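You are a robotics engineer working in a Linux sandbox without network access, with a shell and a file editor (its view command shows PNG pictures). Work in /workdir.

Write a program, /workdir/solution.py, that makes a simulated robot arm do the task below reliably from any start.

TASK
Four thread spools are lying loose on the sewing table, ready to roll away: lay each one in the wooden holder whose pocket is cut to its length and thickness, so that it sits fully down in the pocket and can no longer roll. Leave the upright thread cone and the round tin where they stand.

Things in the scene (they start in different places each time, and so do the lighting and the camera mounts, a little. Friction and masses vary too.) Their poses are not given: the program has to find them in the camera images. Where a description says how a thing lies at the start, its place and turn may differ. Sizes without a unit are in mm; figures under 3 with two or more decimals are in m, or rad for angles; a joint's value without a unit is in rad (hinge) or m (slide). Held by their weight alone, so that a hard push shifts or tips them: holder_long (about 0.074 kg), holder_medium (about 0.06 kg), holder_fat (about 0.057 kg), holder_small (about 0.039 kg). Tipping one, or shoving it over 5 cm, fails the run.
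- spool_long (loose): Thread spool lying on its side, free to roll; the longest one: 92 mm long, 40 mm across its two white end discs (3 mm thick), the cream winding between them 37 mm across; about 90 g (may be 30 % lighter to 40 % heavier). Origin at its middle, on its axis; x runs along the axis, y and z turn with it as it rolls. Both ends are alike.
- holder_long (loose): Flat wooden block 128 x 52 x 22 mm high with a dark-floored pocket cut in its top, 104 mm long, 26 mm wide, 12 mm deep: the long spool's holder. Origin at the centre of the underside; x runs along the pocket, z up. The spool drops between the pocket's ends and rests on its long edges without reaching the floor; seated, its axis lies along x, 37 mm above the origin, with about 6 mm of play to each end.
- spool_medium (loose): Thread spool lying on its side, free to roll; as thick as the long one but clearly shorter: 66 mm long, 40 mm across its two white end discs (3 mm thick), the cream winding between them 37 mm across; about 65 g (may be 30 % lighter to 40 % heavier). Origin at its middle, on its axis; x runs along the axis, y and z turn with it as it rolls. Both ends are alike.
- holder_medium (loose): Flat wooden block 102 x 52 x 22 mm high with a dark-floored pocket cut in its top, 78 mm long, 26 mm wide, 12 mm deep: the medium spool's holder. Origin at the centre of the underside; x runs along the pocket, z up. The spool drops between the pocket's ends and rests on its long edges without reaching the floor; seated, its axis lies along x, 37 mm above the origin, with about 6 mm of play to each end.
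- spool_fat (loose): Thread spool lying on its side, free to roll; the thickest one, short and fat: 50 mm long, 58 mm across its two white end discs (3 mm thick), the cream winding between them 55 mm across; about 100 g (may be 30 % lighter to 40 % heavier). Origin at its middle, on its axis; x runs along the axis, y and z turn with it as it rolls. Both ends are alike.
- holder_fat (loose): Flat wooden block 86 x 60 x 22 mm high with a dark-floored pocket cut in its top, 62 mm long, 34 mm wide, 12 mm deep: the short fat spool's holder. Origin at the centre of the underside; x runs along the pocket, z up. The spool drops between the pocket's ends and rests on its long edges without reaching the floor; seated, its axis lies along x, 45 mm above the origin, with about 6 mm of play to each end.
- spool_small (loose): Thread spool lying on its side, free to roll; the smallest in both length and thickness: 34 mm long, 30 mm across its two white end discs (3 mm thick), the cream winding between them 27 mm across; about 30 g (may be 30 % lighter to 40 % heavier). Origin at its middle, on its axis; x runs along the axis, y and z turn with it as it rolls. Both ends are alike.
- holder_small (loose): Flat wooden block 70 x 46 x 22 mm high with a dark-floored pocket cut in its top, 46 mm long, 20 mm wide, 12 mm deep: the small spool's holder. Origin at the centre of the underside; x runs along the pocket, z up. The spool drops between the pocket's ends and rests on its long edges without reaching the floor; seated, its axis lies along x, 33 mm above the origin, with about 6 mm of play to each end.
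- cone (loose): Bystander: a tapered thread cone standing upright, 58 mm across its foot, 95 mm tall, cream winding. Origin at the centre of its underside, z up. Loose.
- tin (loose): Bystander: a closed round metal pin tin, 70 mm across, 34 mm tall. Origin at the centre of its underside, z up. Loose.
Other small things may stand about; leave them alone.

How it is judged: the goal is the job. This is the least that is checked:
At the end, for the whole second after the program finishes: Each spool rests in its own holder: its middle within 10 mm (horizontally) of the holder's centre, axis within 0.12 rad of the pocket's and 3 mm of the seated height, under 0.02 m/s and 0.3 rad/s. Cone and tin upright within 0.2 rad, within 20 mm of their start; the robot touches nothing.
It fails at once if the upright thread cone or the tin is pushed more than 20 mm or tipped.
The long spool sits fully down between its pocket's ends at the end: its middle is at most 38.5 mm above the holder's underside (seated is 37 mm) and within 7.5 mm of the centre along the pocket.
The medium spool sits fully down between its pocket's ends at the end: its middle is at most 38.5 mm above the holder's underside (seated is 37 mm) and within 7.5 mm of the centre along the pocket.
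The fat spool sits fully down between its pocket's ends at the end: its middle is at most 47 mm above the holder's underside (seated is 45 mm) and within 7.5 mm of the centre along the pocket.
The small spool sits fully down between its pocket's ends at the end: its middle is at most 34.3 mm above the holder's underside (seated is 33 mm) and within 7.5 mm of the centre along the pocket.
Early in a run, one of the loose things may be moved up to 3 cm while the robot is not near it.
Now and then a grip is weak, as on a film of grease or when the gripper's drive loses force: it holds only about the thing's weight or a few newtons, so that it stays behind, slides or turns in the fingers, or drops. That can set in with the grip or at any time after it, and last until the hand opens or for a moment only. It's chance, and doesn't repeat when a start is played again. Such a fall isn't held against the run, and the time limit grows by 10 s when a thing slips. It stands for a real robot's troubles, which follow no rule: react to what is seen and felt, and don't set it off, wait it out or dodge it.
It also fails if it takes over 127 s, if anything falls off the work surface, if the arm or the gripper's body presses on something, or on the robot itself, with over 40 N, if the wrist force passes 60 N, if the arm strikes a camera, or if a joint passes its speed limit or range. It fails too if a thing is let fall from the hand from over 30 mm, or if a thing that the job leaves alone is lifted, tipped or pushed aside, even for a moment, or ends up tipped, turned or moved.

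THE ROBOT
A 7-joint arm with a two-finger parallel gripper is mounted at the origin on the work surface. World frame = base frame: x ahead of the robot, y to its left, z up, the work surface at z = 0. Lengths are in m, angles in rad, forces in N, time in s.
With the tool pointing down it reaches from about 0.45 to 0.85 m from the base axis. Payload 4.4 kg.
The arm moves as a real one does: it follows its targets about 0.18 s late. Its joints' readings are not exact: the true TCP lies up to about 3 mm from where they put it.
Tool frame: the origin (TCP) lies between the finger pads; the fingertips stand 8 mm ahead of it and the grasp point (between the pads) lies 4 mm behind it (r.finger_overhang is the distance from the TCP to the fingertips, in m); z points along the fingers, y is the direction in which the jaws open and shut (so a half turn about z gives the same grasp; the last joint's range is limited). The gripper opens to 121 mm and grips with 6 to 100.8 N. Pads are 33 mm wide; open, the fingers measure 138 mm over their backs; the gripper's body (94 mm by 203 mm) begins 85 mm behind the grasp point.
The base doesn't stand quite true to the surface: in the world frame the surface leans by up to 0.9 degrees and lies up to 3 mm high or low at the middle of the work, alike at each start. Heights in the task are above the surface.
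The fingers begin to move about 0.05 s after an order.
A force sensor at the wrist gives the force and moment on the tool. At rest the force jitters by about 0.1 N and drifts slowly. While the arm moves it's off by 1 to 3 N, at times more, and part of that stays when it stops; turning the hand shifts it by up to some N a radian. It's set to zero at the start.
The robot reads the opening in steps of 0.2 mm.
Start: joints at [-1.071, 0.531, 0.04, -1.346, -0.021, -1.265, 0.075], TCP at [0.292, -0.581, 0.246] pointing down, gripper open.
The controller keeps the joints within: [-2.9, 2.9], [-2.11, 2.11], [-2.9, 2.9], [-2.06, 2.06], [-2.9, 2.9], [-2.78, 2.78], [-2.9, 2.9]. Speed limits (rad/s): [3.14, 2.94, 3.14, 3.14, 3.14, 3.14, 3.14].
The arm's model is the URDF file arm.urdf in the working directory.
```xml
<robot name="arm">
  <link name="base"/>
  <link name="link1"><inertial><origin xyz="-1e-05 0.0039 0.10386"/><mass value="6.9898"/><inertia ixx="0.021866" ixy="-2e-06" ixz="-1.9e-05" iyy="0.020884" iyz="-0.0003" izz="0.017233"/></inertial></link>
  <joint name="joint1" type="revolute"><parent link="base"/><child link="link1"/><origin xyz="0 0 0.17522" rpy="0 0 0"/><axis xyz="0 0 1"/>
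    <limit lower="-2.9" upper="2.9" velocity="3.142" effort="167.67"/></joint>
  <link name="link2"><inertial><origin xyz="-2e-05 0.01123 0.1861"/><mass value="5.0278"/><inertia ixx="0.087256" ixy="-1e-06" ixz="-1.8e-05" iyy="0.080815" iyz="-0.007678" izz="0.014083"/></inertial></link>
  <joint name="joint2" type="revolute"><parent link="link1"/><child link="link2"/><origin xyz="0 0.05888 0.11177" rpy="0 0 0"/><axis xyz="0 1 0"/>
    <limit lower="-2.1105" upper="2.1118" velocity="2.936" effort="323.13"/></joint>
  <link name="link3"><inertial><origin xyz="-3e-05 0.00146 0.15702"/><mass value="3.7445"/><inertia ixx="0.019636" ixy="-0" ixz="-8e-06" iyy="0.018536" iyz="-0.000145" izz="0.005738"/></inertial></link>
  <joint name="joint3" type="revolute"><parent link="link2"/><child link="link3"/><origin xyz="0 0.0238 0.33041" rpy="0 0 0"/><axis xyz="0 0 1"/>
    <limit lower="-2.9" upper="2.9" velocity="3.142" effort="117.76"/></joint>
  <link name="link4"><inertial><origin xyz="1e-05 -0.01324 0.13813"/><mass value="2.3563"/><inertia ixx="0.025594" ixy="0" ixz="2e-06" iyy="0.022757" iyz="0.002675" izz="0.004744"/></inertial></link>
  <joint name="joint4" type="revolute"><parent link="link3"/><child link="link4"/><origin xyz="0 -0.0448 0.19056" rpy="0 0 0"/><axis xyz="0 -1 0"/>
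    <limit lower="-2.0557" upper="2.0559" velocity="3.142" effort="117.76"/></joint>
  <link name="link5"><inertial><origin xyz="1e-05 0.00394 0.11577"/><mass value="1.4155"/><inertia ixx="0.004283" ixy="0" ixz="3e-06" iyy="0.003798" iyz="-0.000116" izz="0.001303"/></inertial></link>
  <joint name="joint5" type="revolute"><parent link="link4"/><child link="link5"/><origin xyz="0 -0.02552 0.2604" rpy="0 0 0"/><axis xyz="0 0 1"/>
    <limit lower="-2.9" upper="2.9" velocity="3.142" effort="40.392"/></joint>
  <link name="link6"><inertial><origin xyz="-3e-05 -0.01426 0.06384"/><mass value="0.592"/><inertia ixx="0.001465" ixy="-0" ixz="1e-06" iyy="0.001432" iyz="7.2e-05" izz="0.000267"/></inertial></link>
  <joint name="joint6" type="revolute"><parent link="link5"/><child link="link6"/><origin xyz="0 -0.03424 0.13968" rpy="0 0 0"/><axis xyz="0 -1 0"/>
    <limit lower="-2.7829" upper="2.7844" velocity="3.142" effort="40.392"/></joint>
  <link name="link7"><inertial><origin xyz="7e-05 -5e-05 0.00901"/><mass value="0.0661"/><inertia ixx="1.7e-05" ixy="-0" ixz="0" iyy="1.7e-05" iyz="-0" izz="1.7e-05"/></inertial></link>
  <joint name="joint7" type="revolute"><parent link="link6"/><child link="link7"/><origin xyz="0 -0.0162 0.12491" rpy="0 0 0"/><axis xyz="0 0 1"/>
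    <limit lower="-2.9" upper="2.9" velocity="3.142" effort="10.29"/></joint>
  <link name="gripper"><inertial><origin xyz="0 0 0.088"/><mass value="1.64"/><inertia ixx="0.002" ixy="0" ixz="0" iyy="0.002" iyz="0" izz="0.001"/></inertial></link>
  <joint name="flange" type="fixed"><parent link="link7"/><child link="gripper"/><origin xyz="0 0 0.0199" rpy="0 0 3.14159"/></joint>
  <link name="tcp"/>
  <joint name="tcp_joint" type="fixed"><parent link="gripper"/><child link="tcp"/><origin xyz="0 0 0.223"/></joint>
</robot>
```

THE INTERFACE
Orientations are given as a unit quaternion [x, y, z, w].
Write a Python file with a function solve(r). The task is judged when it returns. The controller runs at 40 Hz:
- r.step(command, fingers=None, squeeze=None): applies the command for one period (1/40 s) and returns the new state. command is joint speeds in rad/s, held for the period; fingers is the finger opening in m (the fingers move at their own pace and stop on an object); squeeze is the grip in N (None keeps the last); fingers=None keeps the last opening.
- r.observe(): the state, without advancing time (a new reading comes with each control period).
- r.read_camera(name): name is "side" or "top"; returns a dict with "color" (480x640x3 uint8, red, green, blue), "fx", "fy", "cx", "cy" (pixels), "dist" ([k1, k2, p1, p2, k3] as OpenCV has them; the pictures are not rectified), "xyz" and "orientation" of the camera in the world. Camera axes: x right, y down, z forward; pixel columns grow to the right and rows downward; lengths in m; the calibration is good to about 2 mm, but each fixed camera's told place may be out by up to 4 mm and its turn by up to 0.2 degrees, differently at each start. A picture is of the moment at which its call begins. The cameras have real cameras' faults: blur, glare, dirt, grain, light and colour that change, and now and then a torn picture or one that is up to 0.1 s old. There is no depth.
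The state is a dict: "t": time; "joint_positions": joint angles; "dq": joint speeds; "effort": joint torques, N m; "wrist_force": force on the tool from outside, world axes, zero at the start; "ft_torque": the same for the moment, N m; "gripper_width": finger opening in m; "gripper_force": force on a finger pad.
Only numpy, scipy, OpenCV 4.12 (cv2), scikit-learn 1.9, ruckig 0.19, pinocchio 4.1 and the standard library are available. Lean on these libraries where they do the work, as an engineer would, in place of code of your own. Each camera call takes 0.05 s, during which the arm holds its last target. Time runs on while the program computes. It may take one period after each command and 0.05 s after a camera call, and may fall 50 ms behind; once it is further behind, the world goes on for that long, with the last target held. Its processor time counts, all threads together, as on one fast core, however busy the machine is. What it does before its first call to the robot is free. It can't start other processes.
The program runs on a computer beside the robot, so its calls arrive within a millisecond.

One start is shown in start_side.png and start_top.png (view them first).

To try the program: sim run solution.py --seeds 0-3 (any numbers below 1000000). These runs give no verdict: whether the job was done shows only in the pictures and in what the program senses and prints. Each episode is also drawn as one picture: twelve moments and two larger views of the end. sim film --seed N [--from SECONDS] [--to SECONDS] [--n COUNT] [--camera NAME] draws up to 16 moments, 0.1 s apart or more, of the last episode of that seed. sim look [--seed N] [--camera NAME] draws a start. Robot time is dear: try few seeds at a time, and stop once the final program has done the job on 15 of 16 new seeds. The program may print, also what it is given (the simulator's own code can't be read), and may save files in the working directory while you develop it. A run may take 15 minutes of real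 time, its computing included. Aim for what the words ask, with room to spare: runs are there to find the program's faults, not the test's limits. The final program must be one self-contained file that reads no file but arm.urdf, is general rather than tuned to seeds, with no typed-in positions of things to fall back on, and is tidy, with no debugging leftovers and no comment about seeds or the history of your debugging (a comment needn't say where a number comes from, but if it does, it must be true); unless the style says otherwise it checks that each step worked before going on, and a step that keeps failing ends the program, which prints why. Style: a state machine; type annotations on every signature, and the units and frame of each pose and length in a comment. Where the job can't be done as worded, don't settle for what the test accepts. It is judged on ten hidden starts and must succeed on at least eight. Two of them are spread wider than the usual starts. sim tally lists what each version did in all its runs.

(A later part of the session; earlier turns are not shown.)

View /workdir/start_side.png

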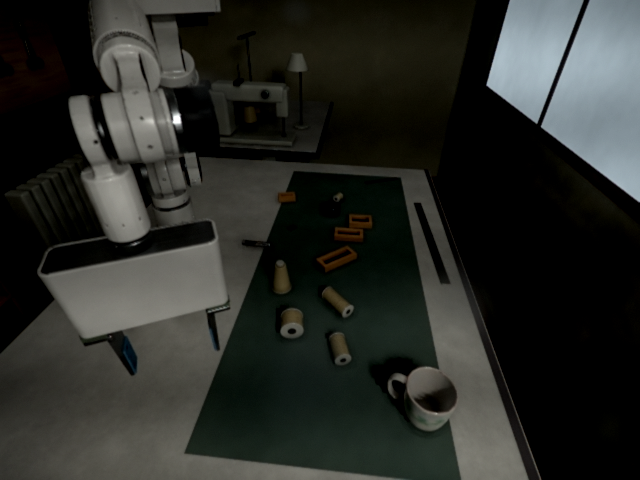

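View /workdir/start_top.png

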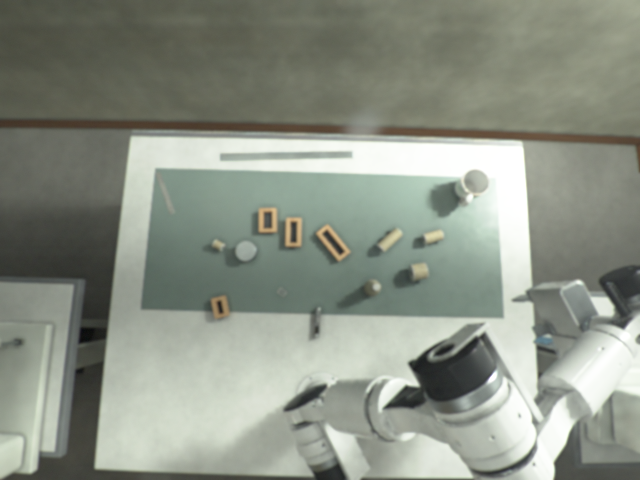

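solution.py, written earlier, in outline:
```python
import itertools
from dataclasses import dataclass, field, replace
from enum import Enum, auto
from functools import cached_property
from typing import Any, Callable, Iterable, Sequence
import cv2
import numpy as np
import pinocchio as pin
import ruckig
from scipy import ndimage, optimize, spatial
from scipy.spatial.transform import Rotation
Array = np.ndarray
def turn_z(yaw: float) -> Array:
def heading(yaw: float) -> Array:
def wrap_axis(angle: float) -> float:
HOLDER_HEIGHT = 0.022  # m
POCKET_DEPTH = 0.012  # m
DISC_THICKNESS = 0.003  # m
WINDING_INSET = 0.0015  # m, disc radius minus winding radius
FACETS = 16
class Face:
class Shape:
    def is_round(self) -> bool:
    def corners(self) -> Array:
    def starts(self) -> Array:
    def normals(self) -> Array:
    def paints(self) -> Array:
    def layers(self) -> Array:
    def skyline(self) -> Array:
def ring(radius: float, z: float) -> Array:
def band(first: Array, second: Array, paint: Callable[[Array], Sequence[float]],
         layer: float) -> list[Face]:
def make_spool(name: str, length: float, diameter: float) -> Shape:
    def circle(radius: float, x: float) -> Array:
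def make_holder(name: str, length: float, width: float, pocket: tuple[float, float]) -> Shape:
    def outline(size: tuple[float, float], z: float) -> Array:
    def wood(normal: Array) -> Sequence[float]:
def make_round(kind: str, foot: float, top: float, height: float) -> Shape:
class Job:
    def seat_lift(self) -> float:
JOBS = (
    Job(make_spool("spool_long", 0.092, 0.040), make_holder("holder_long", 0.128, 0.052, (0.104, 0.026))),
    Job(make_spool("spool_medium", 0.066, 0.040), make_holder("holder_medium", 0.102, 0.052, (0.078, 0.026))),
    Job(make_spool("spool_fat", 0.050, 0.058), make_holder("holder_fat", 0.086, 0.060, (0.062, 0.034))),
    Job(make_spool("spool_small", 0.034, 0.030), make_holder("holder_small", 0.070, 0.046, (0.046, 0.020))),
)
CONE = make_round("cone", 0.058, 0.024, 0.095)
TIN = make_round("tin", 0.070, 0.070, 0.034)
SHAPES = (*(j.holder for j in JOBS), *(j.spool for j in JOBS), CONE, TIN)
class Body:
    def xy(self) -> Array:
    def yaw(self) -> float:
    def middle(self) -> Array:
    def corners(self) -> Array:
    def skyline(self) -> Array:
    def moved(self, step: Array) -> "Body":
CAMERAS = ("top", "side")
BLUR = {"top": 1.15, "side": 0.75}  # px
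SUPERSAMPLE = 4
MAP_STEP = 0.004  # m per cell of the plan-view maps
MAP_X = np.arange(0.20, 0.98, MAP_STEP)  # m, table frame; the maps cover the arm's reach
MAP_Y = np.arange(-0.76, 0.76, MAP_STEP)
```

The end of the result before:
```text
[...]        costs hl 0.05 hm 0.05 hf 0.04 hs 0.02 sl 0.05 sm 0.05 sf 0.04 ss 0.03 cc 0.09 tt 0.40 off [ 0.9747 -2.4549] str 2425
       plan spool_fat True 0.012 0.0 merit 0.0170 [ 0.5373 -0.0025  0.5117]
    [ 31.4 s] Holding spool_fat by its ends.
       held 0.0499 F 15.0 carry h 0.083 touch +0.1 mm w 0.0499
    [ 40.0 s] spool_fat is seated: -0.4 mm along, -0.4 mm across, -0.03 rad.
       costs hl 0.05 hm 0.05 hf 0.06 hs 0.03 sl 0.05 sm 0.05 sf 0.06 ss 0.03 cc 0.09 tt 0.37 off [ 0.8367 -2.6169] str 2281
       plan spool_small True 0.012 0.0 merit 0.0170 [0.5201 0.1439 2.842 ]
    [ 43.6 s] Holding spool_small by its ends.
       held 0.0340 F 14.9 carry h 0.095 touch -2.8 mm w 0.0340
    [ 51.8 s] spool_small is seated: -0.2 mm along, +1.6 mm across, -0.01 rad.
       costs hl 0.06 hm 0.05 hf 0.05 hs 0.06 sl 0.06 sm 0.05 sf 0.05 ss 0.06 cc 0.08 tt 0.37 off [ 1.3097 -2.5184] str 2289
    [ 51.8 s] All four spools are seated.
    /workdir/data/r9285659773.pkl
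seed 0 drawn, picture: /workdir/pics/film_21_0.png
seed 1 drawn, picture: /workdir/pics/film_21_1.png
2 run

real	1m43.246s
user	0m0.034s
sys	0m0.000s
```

```bash
cd /workdir; wc -l solution.py; ls -la data/r*; cat > dev/ld.py <<'E'
import sys,pickle,glob;sys.path.insert(0,'/workdir')
from solution import *
np.set_printoptions(suppress=True,precision=4,linewidth=200)
NAMES={s.name:s for s in SHAPES}
def load(f):
    log,looks=pickle.load(open(f,'rb'))
    L=[]
    for st,t,vs,bs in looks:
        V=[View(Camera(**c),(cv2.imdecode(im,1) if im.ndim==1 else im).astype('f'),np.unpackbits(h).reshape(480,640)>0) for c,im,h in vs]
        L.append((st,t,V,[Body(NAMES[n],p,l) for n,p,l in bs]))
    return [l[0] for l in log],np.array([l[1:] for l in log]),L
def draw(v,B,gain=None):
    im=v.image[:,:,::-1]*(gain or 110/np.median(v.image[200:330,250:420])*.8);im=np.clip(im,0,255).astype('uint8').copy()
    cs,_=cv2.findContours(v.hidden.astype('uint8'),0,1);cv2.drawContours(im,cs,-1,(0,255,255))
    for b in B: cv2.polylines(im,[cv2.convexHull(np.round(v.camera.project(b.corners)*16).astype('int32'))],True,(0,0,255),1,8,4)
    return im
E
cat > dev/a3.py <<'E'
from ld import *
S,A,L=load('data/r9285659773.pkl')
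k=S.index('RELEASE');print(A[k-40:k+12:2][:,[0,3,5,6,7,8,9]])
st,t,V,B=L[4];P=find_strangers(V[0],B);im=draw(V[0],B)
for p in V[0].camera.project(P*[1,1,.2]):im[int(p[1]),int(p[0])]=(255,0,0)
cv2.imwrite('dev/z.png',np.vstack([np.hstack([im,draw(L[2][2][0],L[2][3]),draw(L[3][2][0],L[3][3])]),np.hstack([draw(V[1],B),draw(L[2][2][1],L[2][3]),draw(L[3][2][1],L[3][3])])]))
E
python dev/a3.py
```

View /workdir/dev/z.png

View /workdir/pics/film_21_0.png

```text
1195 solution.py
-rw-r--r-- 1 agent agent 53210790 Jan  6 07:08 data/r9285659773.pkl
-rw-r--r-- 1 agent agent 67108864 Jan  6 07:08 data/r9307835138.pkl
[[11.6833  0.0579  0.0594 -0.5964  1.8045 -0.9252  0.0919]
 [11.7333  0.0566  0.0593 -0.5387  1.8679 -0.7697  0.0919]
 [11.7833  0.0547  0.0588 -0.4716  1.9644 -0.7734  0.0919]
 [11.8333  0.0526  0.058  -0.6298  1.8788 -0.3357  0.0919]
 [11.8833  0.0508  0.0568 -0.7366  2.0569 -0.413   0.0919]
 [11.9333  0.0493  0.0552 -0.4272  1.8462 -0.4949  0.0919]
 [11.9833  0.048   0.0534 -0.4089  1.5818 -0.8882  0.0919]
 [12.0333  0.0468  0.0516 -0.3216  1.8092 -0.8756  0.0919]
 [12.0833  0.0459  0.05   -0.4061  1.9001 -1.3111  0.0919]
 [12.1333  0.0451  0.0486 -0.6263  1.974  -1.1015  0.0919]
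 [12.1833  0.0444  0.0474 -0.6401  2.0064 -0.8795  0.0919]
 [12.2333  0.0438  0.0464 -0.737   2.1927 -0.8935  0.0919]
 [12.2833  0.0432  0.0456 -0.5996  1.9808 -0.9586  0.0919]
 [12.3333  0.0428  0.0449 -0.4895  1.7713 -0.8698  0.0919]
 [12.3833  0.0423  0.0442 -0.5946  1.885  -0.9217  0.0919]
 [12.4333  0.0419  0.0437 -0.6507  1.7741 -0.7764  0.0919]
 [12.4833  0.0414  0.0432 -0.8055  1.9938 -0.6355  0.0919]
 [12.5333  0.041   0.0427 -0.7175  1.9389 -0.6822  0.0919]
 [12.5833  0.0405  0.0422 -0.6298  2.1324 -0.5087  0.0919]
 [12.6333  0.0401  0.0418 -1.2519  1.8442  2.645   0.0919]
 [12.6833  0.0418  0.0416 -1.9269  1.6058  6.203   0.0919]
 [12.7333  0.0418  0.0415 -0.6979  2.113  -0.2242  0.0931]
 [12.7833  0.0418  0.0414 -0.8726  2.0963  0.1576  0.0985]
 [12.8333  0.0418  0.0414 -0.8052  2.0413  0.2294  0.1021]
 [12.8833  0.0418  0.0414 -0.6992  2.02    0.2795  0.1033]
 [12.9333  0.0418  0.0414 -0.7527  2.1136  0.2279  0.1037]]
```

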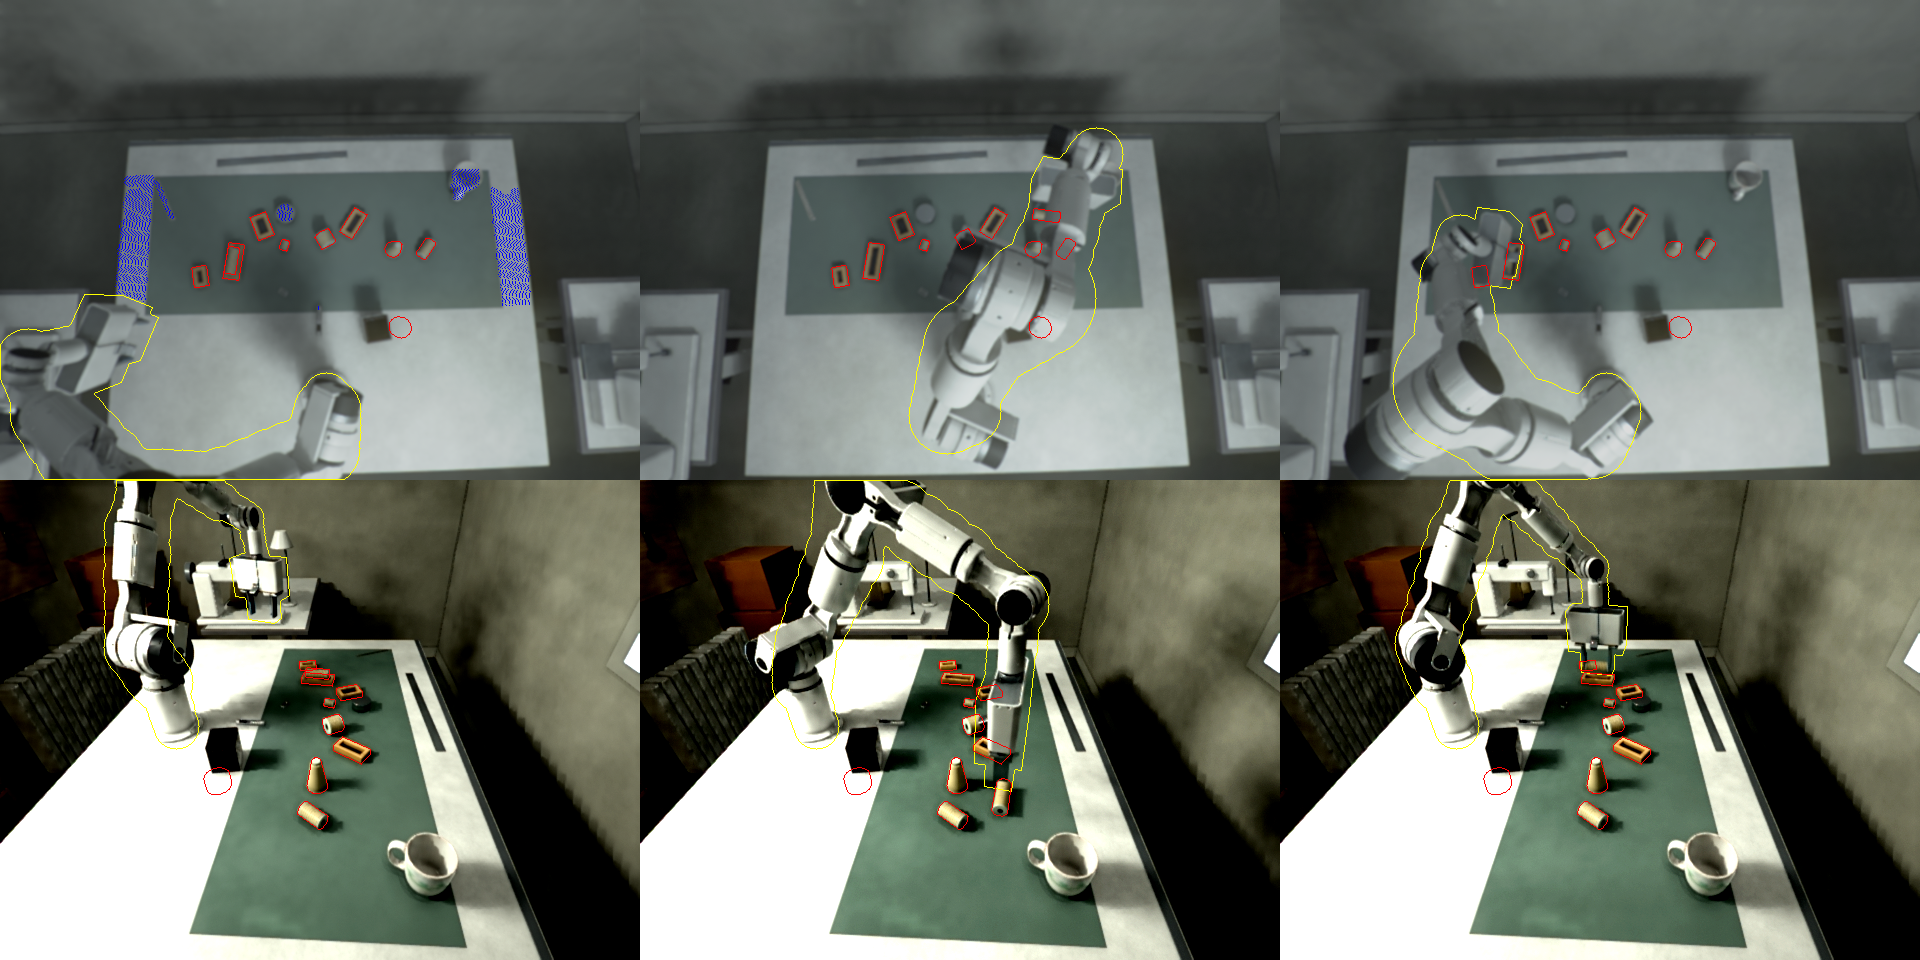

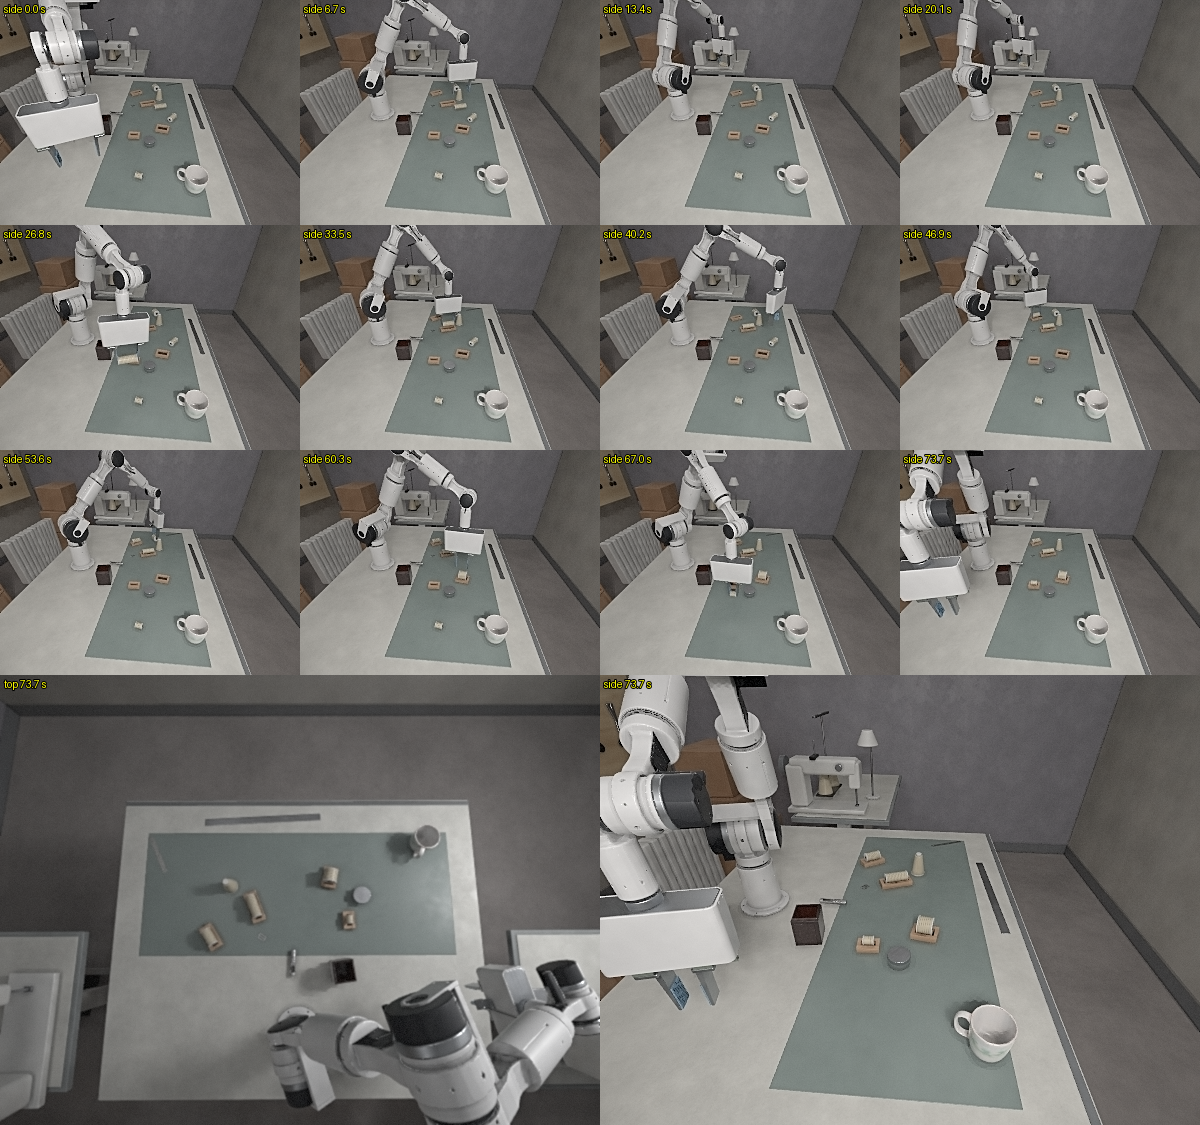

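```bash
cd /workdir; cat > dev/a3.py <<'E'
from ld import *
S,A,L=load('data/r9285659773.pkl')
k=S.index('CARRY');print(A[k-24:k+130:4][:,[0,1,2,3,4,5,6,7,8,9,10]])
print([(l[0],round(l[1],1)) for l in L])
ims=[]
for st,t,V,B in L:
    if st!='CARRY':continue
    i=np.argmin(abs(A[:,0]-t+.3));s=A[i,1:5]
    job=[j for j in JOBS if j.spool not in [b.shape for b in B]][0]
    b=Body(job.spool,np.array([*station_xy(s),s[0]+s[3]+np.pi/2]),s[2]-max(job.spool.width/2,.018))
    v=V[1];c=v.camera.project(b.middle).astype(int);im=cv2.resize(np.clip(v.image[c[1]-25:c[1]+25,c[0]-30:c[0]+30,::-1]*2,0,255).astype('uint8'),None,fx=8,fy=8,interpolation=cv2.INTER_CUBIC)
    cv2.polylines(im,[cv2.convexHull(((v.camera.project(b.corners)-c+[30.5,25.5])*8).astype('int32'))],True,(0,0,255));ims.append(im)
cv2.imwrite('dev/z.png',np.hstack(ims))
E
python dev/a3.py
```

View /workdir/dev/z.png

```text
[[ 7.1583 -0.4526  0.6902  0.02    0.2903  0.0279  0.0691  1.6688 -1.5045  0.116   0.    ]
 [ 7.2583 -0.4526  0.6902  0.02    0.2903  0.0224  0.3115  0.7999 -0.7562  0.116   0.    ]
 [ 7.3583 -0.4526  0.6902  0.02    0.2903  0.0215  0.1911  0.832   0.1672  0.116   0.    ]
 [ 7.4583 -0.4526  0.6902  0.02    0.2903  0.0214  0.4324  0.8209  0.254   0.116   0.    ]
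 [ 7.5583 -0.4526  0.6902  0.02    0.2903  0.0212  0.3121  0.8284  0.1109  0.1058  0.    ]
 [ 7.6583 -0.4526  0.6902  0.02    0.2903  0.0208  0.2153  1.5583  1.8698  0.0919 15.006 ]
 [ 7.7583 -0.4526  0.6902  0.02    0.2903  0.0207  0.4913  1.5958  3.9656  0.0919 14.9967]
 [ 7.8583 -0.4526  0.6902  0.0231  0.2903  0.0207  0.5789  1.6681  4.7667  0.0919 14.997 ]
 [ 7.9583 -0.4526  0.6902  0.036   0.2903  0.0211  1.0201  0.7664 -1.9529  0.0919 14.9944]
 [ 8.0583 -0.4526  0.6902  0.0537  0.2903  0.027  -0.4158  1.8636 -2.6398  0.0919 14.9952]
 [ 8.1583 -0.4526  0.6902  0.0667  0.2903  0.0414  0.9404  0.8046 -1.553   0.0919 14.9953]
 [ 8.2583 -0.4526  0.6902  0.07    0.2903  0.0572  0.3333  0.718   0.181   0.0919 14.9947]
 [ 8.3583 -0.4522  0.6902  0.07    0.2905  0.0666  0.4188  0.7595  0.2007  0.0919 14.9945]
 [ 8.4583 -0.4414  0.6905  0.07    0.2958  0.0691  0.1774  0.5053 -0.7405  0.0919 14.9948]
 [ 8.5583 -0.4071  0.6916  0.07    0.3127  0.0695 -0.6775 -0.5503 -1.3221  0.0919 14.9949]
 [ 8.6583 -0.355   0.6932  0.07    0.3385  0.0701 -1.1948 -1.3221 -1.2291  0.0919 14.9936]
 [ 8.7583 -0.3     0.6944  0.07    0.3656  0.0702  0.8346 -0.5542 -1.1745  0.0919 14.9906]
 [ 8.8583 -0.245   0.6951  0.07    0.3927  0.0702  0.5811 -0.4688 -0.5713  0.0919 14.9897]
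 [ 8.9583 -0.19    0.6951  0.07    0.4199  0.0701  0.3485  0.8596 -0.9884  0.0919 14.989 ]
 [ 9.0583 -0.135   0.6941  0.07    0.447   0.0701  1.8375  0.5172 -1.5611  0.0919 14.9889]
 [ 9.1583 -0.08    0.692   0.07    0.4742  0.07    0.9373  1.3441 -0.3044  0.0919 14.989 ]
 [ 9.2583 -0.025   0.6888  0.07    0.5013  0.0696  1.2743  1.5829 -0.7568  0.0919 14.9887]
 [ 9.3583  0.03    0.6843  0.07    0.5284  0.0694  0.6283  0.7807 -0.9371  0.0919 14.9883]
 [ 9.4583  0.085   0.6785  0.07    0.5556  0.0694  0.4054  2.3251 -1.5543  0.0919 14.989 ]
 [ 9.5583  0.14    0.6714  0.07    0.5827  0.0694  1.1569  2.4126 -0.6105  0.0919 14.9888]
 [ 9.6583  0.195   0.663   0.07    0.6098  0.0694  0.7785  1.1884 -0.9771  0.0919  9.2002]
 [ 9.7583  0.25    0.6534  0.07    0.637   0.0694  0.969   1.7334 -0.269   0.0919 14.994 ]
 [ 9.8583  0.305   0.6426  0.07    0.6641  0.0694  1.0427  1.6461 -0.5425  0.0919 14.9937]
 [ 9.9583  0.36    0.6308  0.07    0.6912  0.0694 -0.0712  2.3248 -1.2804  0.0919 14.9939]
 [10.0583  0.415   0.6181  0.07    0.7184  0.0695  1.0301  2.6283 -0.4435  0.0919 14.994 ]
 [10.1583  0.47    0.6047  0.07    0.7455  0.0695 -0.2541  2.225  -0.212   0.0919 14.9946]
 [10.2583  0.525   0.5907  0.07    0.7726  0.0696  0.7742  1.8414  0.2318  0.0919 14.9938]
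 [10.3583  0.5749  0.5777  0.07    0.7972  0.0697  0.5115  2.2183 -0.4376  0.0919 14.9941]
 [10.4583  0.6041  0.5701  0.07    0.8117  0.0698 -1.1268  2.8392 -0.5689  0.0919 14.9953]
 [10.5583  0.6112  0.5682  0.07    0.8152  0.0701 -2.4297  2.6397 -1.6131  0.0919 14.9973]
 [10.6583  0.6113  0.5682  0.07    0.8152  0.0702 -2.2947  2.9035 -0.7648  0.0919 14.9997]
 [11.0583  0.6113  0.5682  0.0697  0.8152  0.0698 -0.4856  1.9752 -0.8785  0.0919 14.9996]
 [11.1583  0.6113  0.5682  0.0666  0.8152  0.0697 -0.4213  1.9588 -1.063   0.0919 15.0003]
 [11.2583  0.6113  0.5682  0.0618  0.8152  0.0688 -0.3328  2.0389 -0.3029  0.0919 15.    ]]
[('SURVEY', 0.5), ('LOOK', 3.9), ('APPROACH', 6.2), ('CARRY', 11.0), ('LOOK', 15.4), ('APPROACH', 18.6), ('CARRY', 22.2), ('LOOK', 27.2), ('APPROACH', 29.8), ('CARRY', 34.4), ('LOOK', 39.7), ('APPROACH', 42.0), ('CARRY', 46.1), ('LOOK', 51.5)]
```

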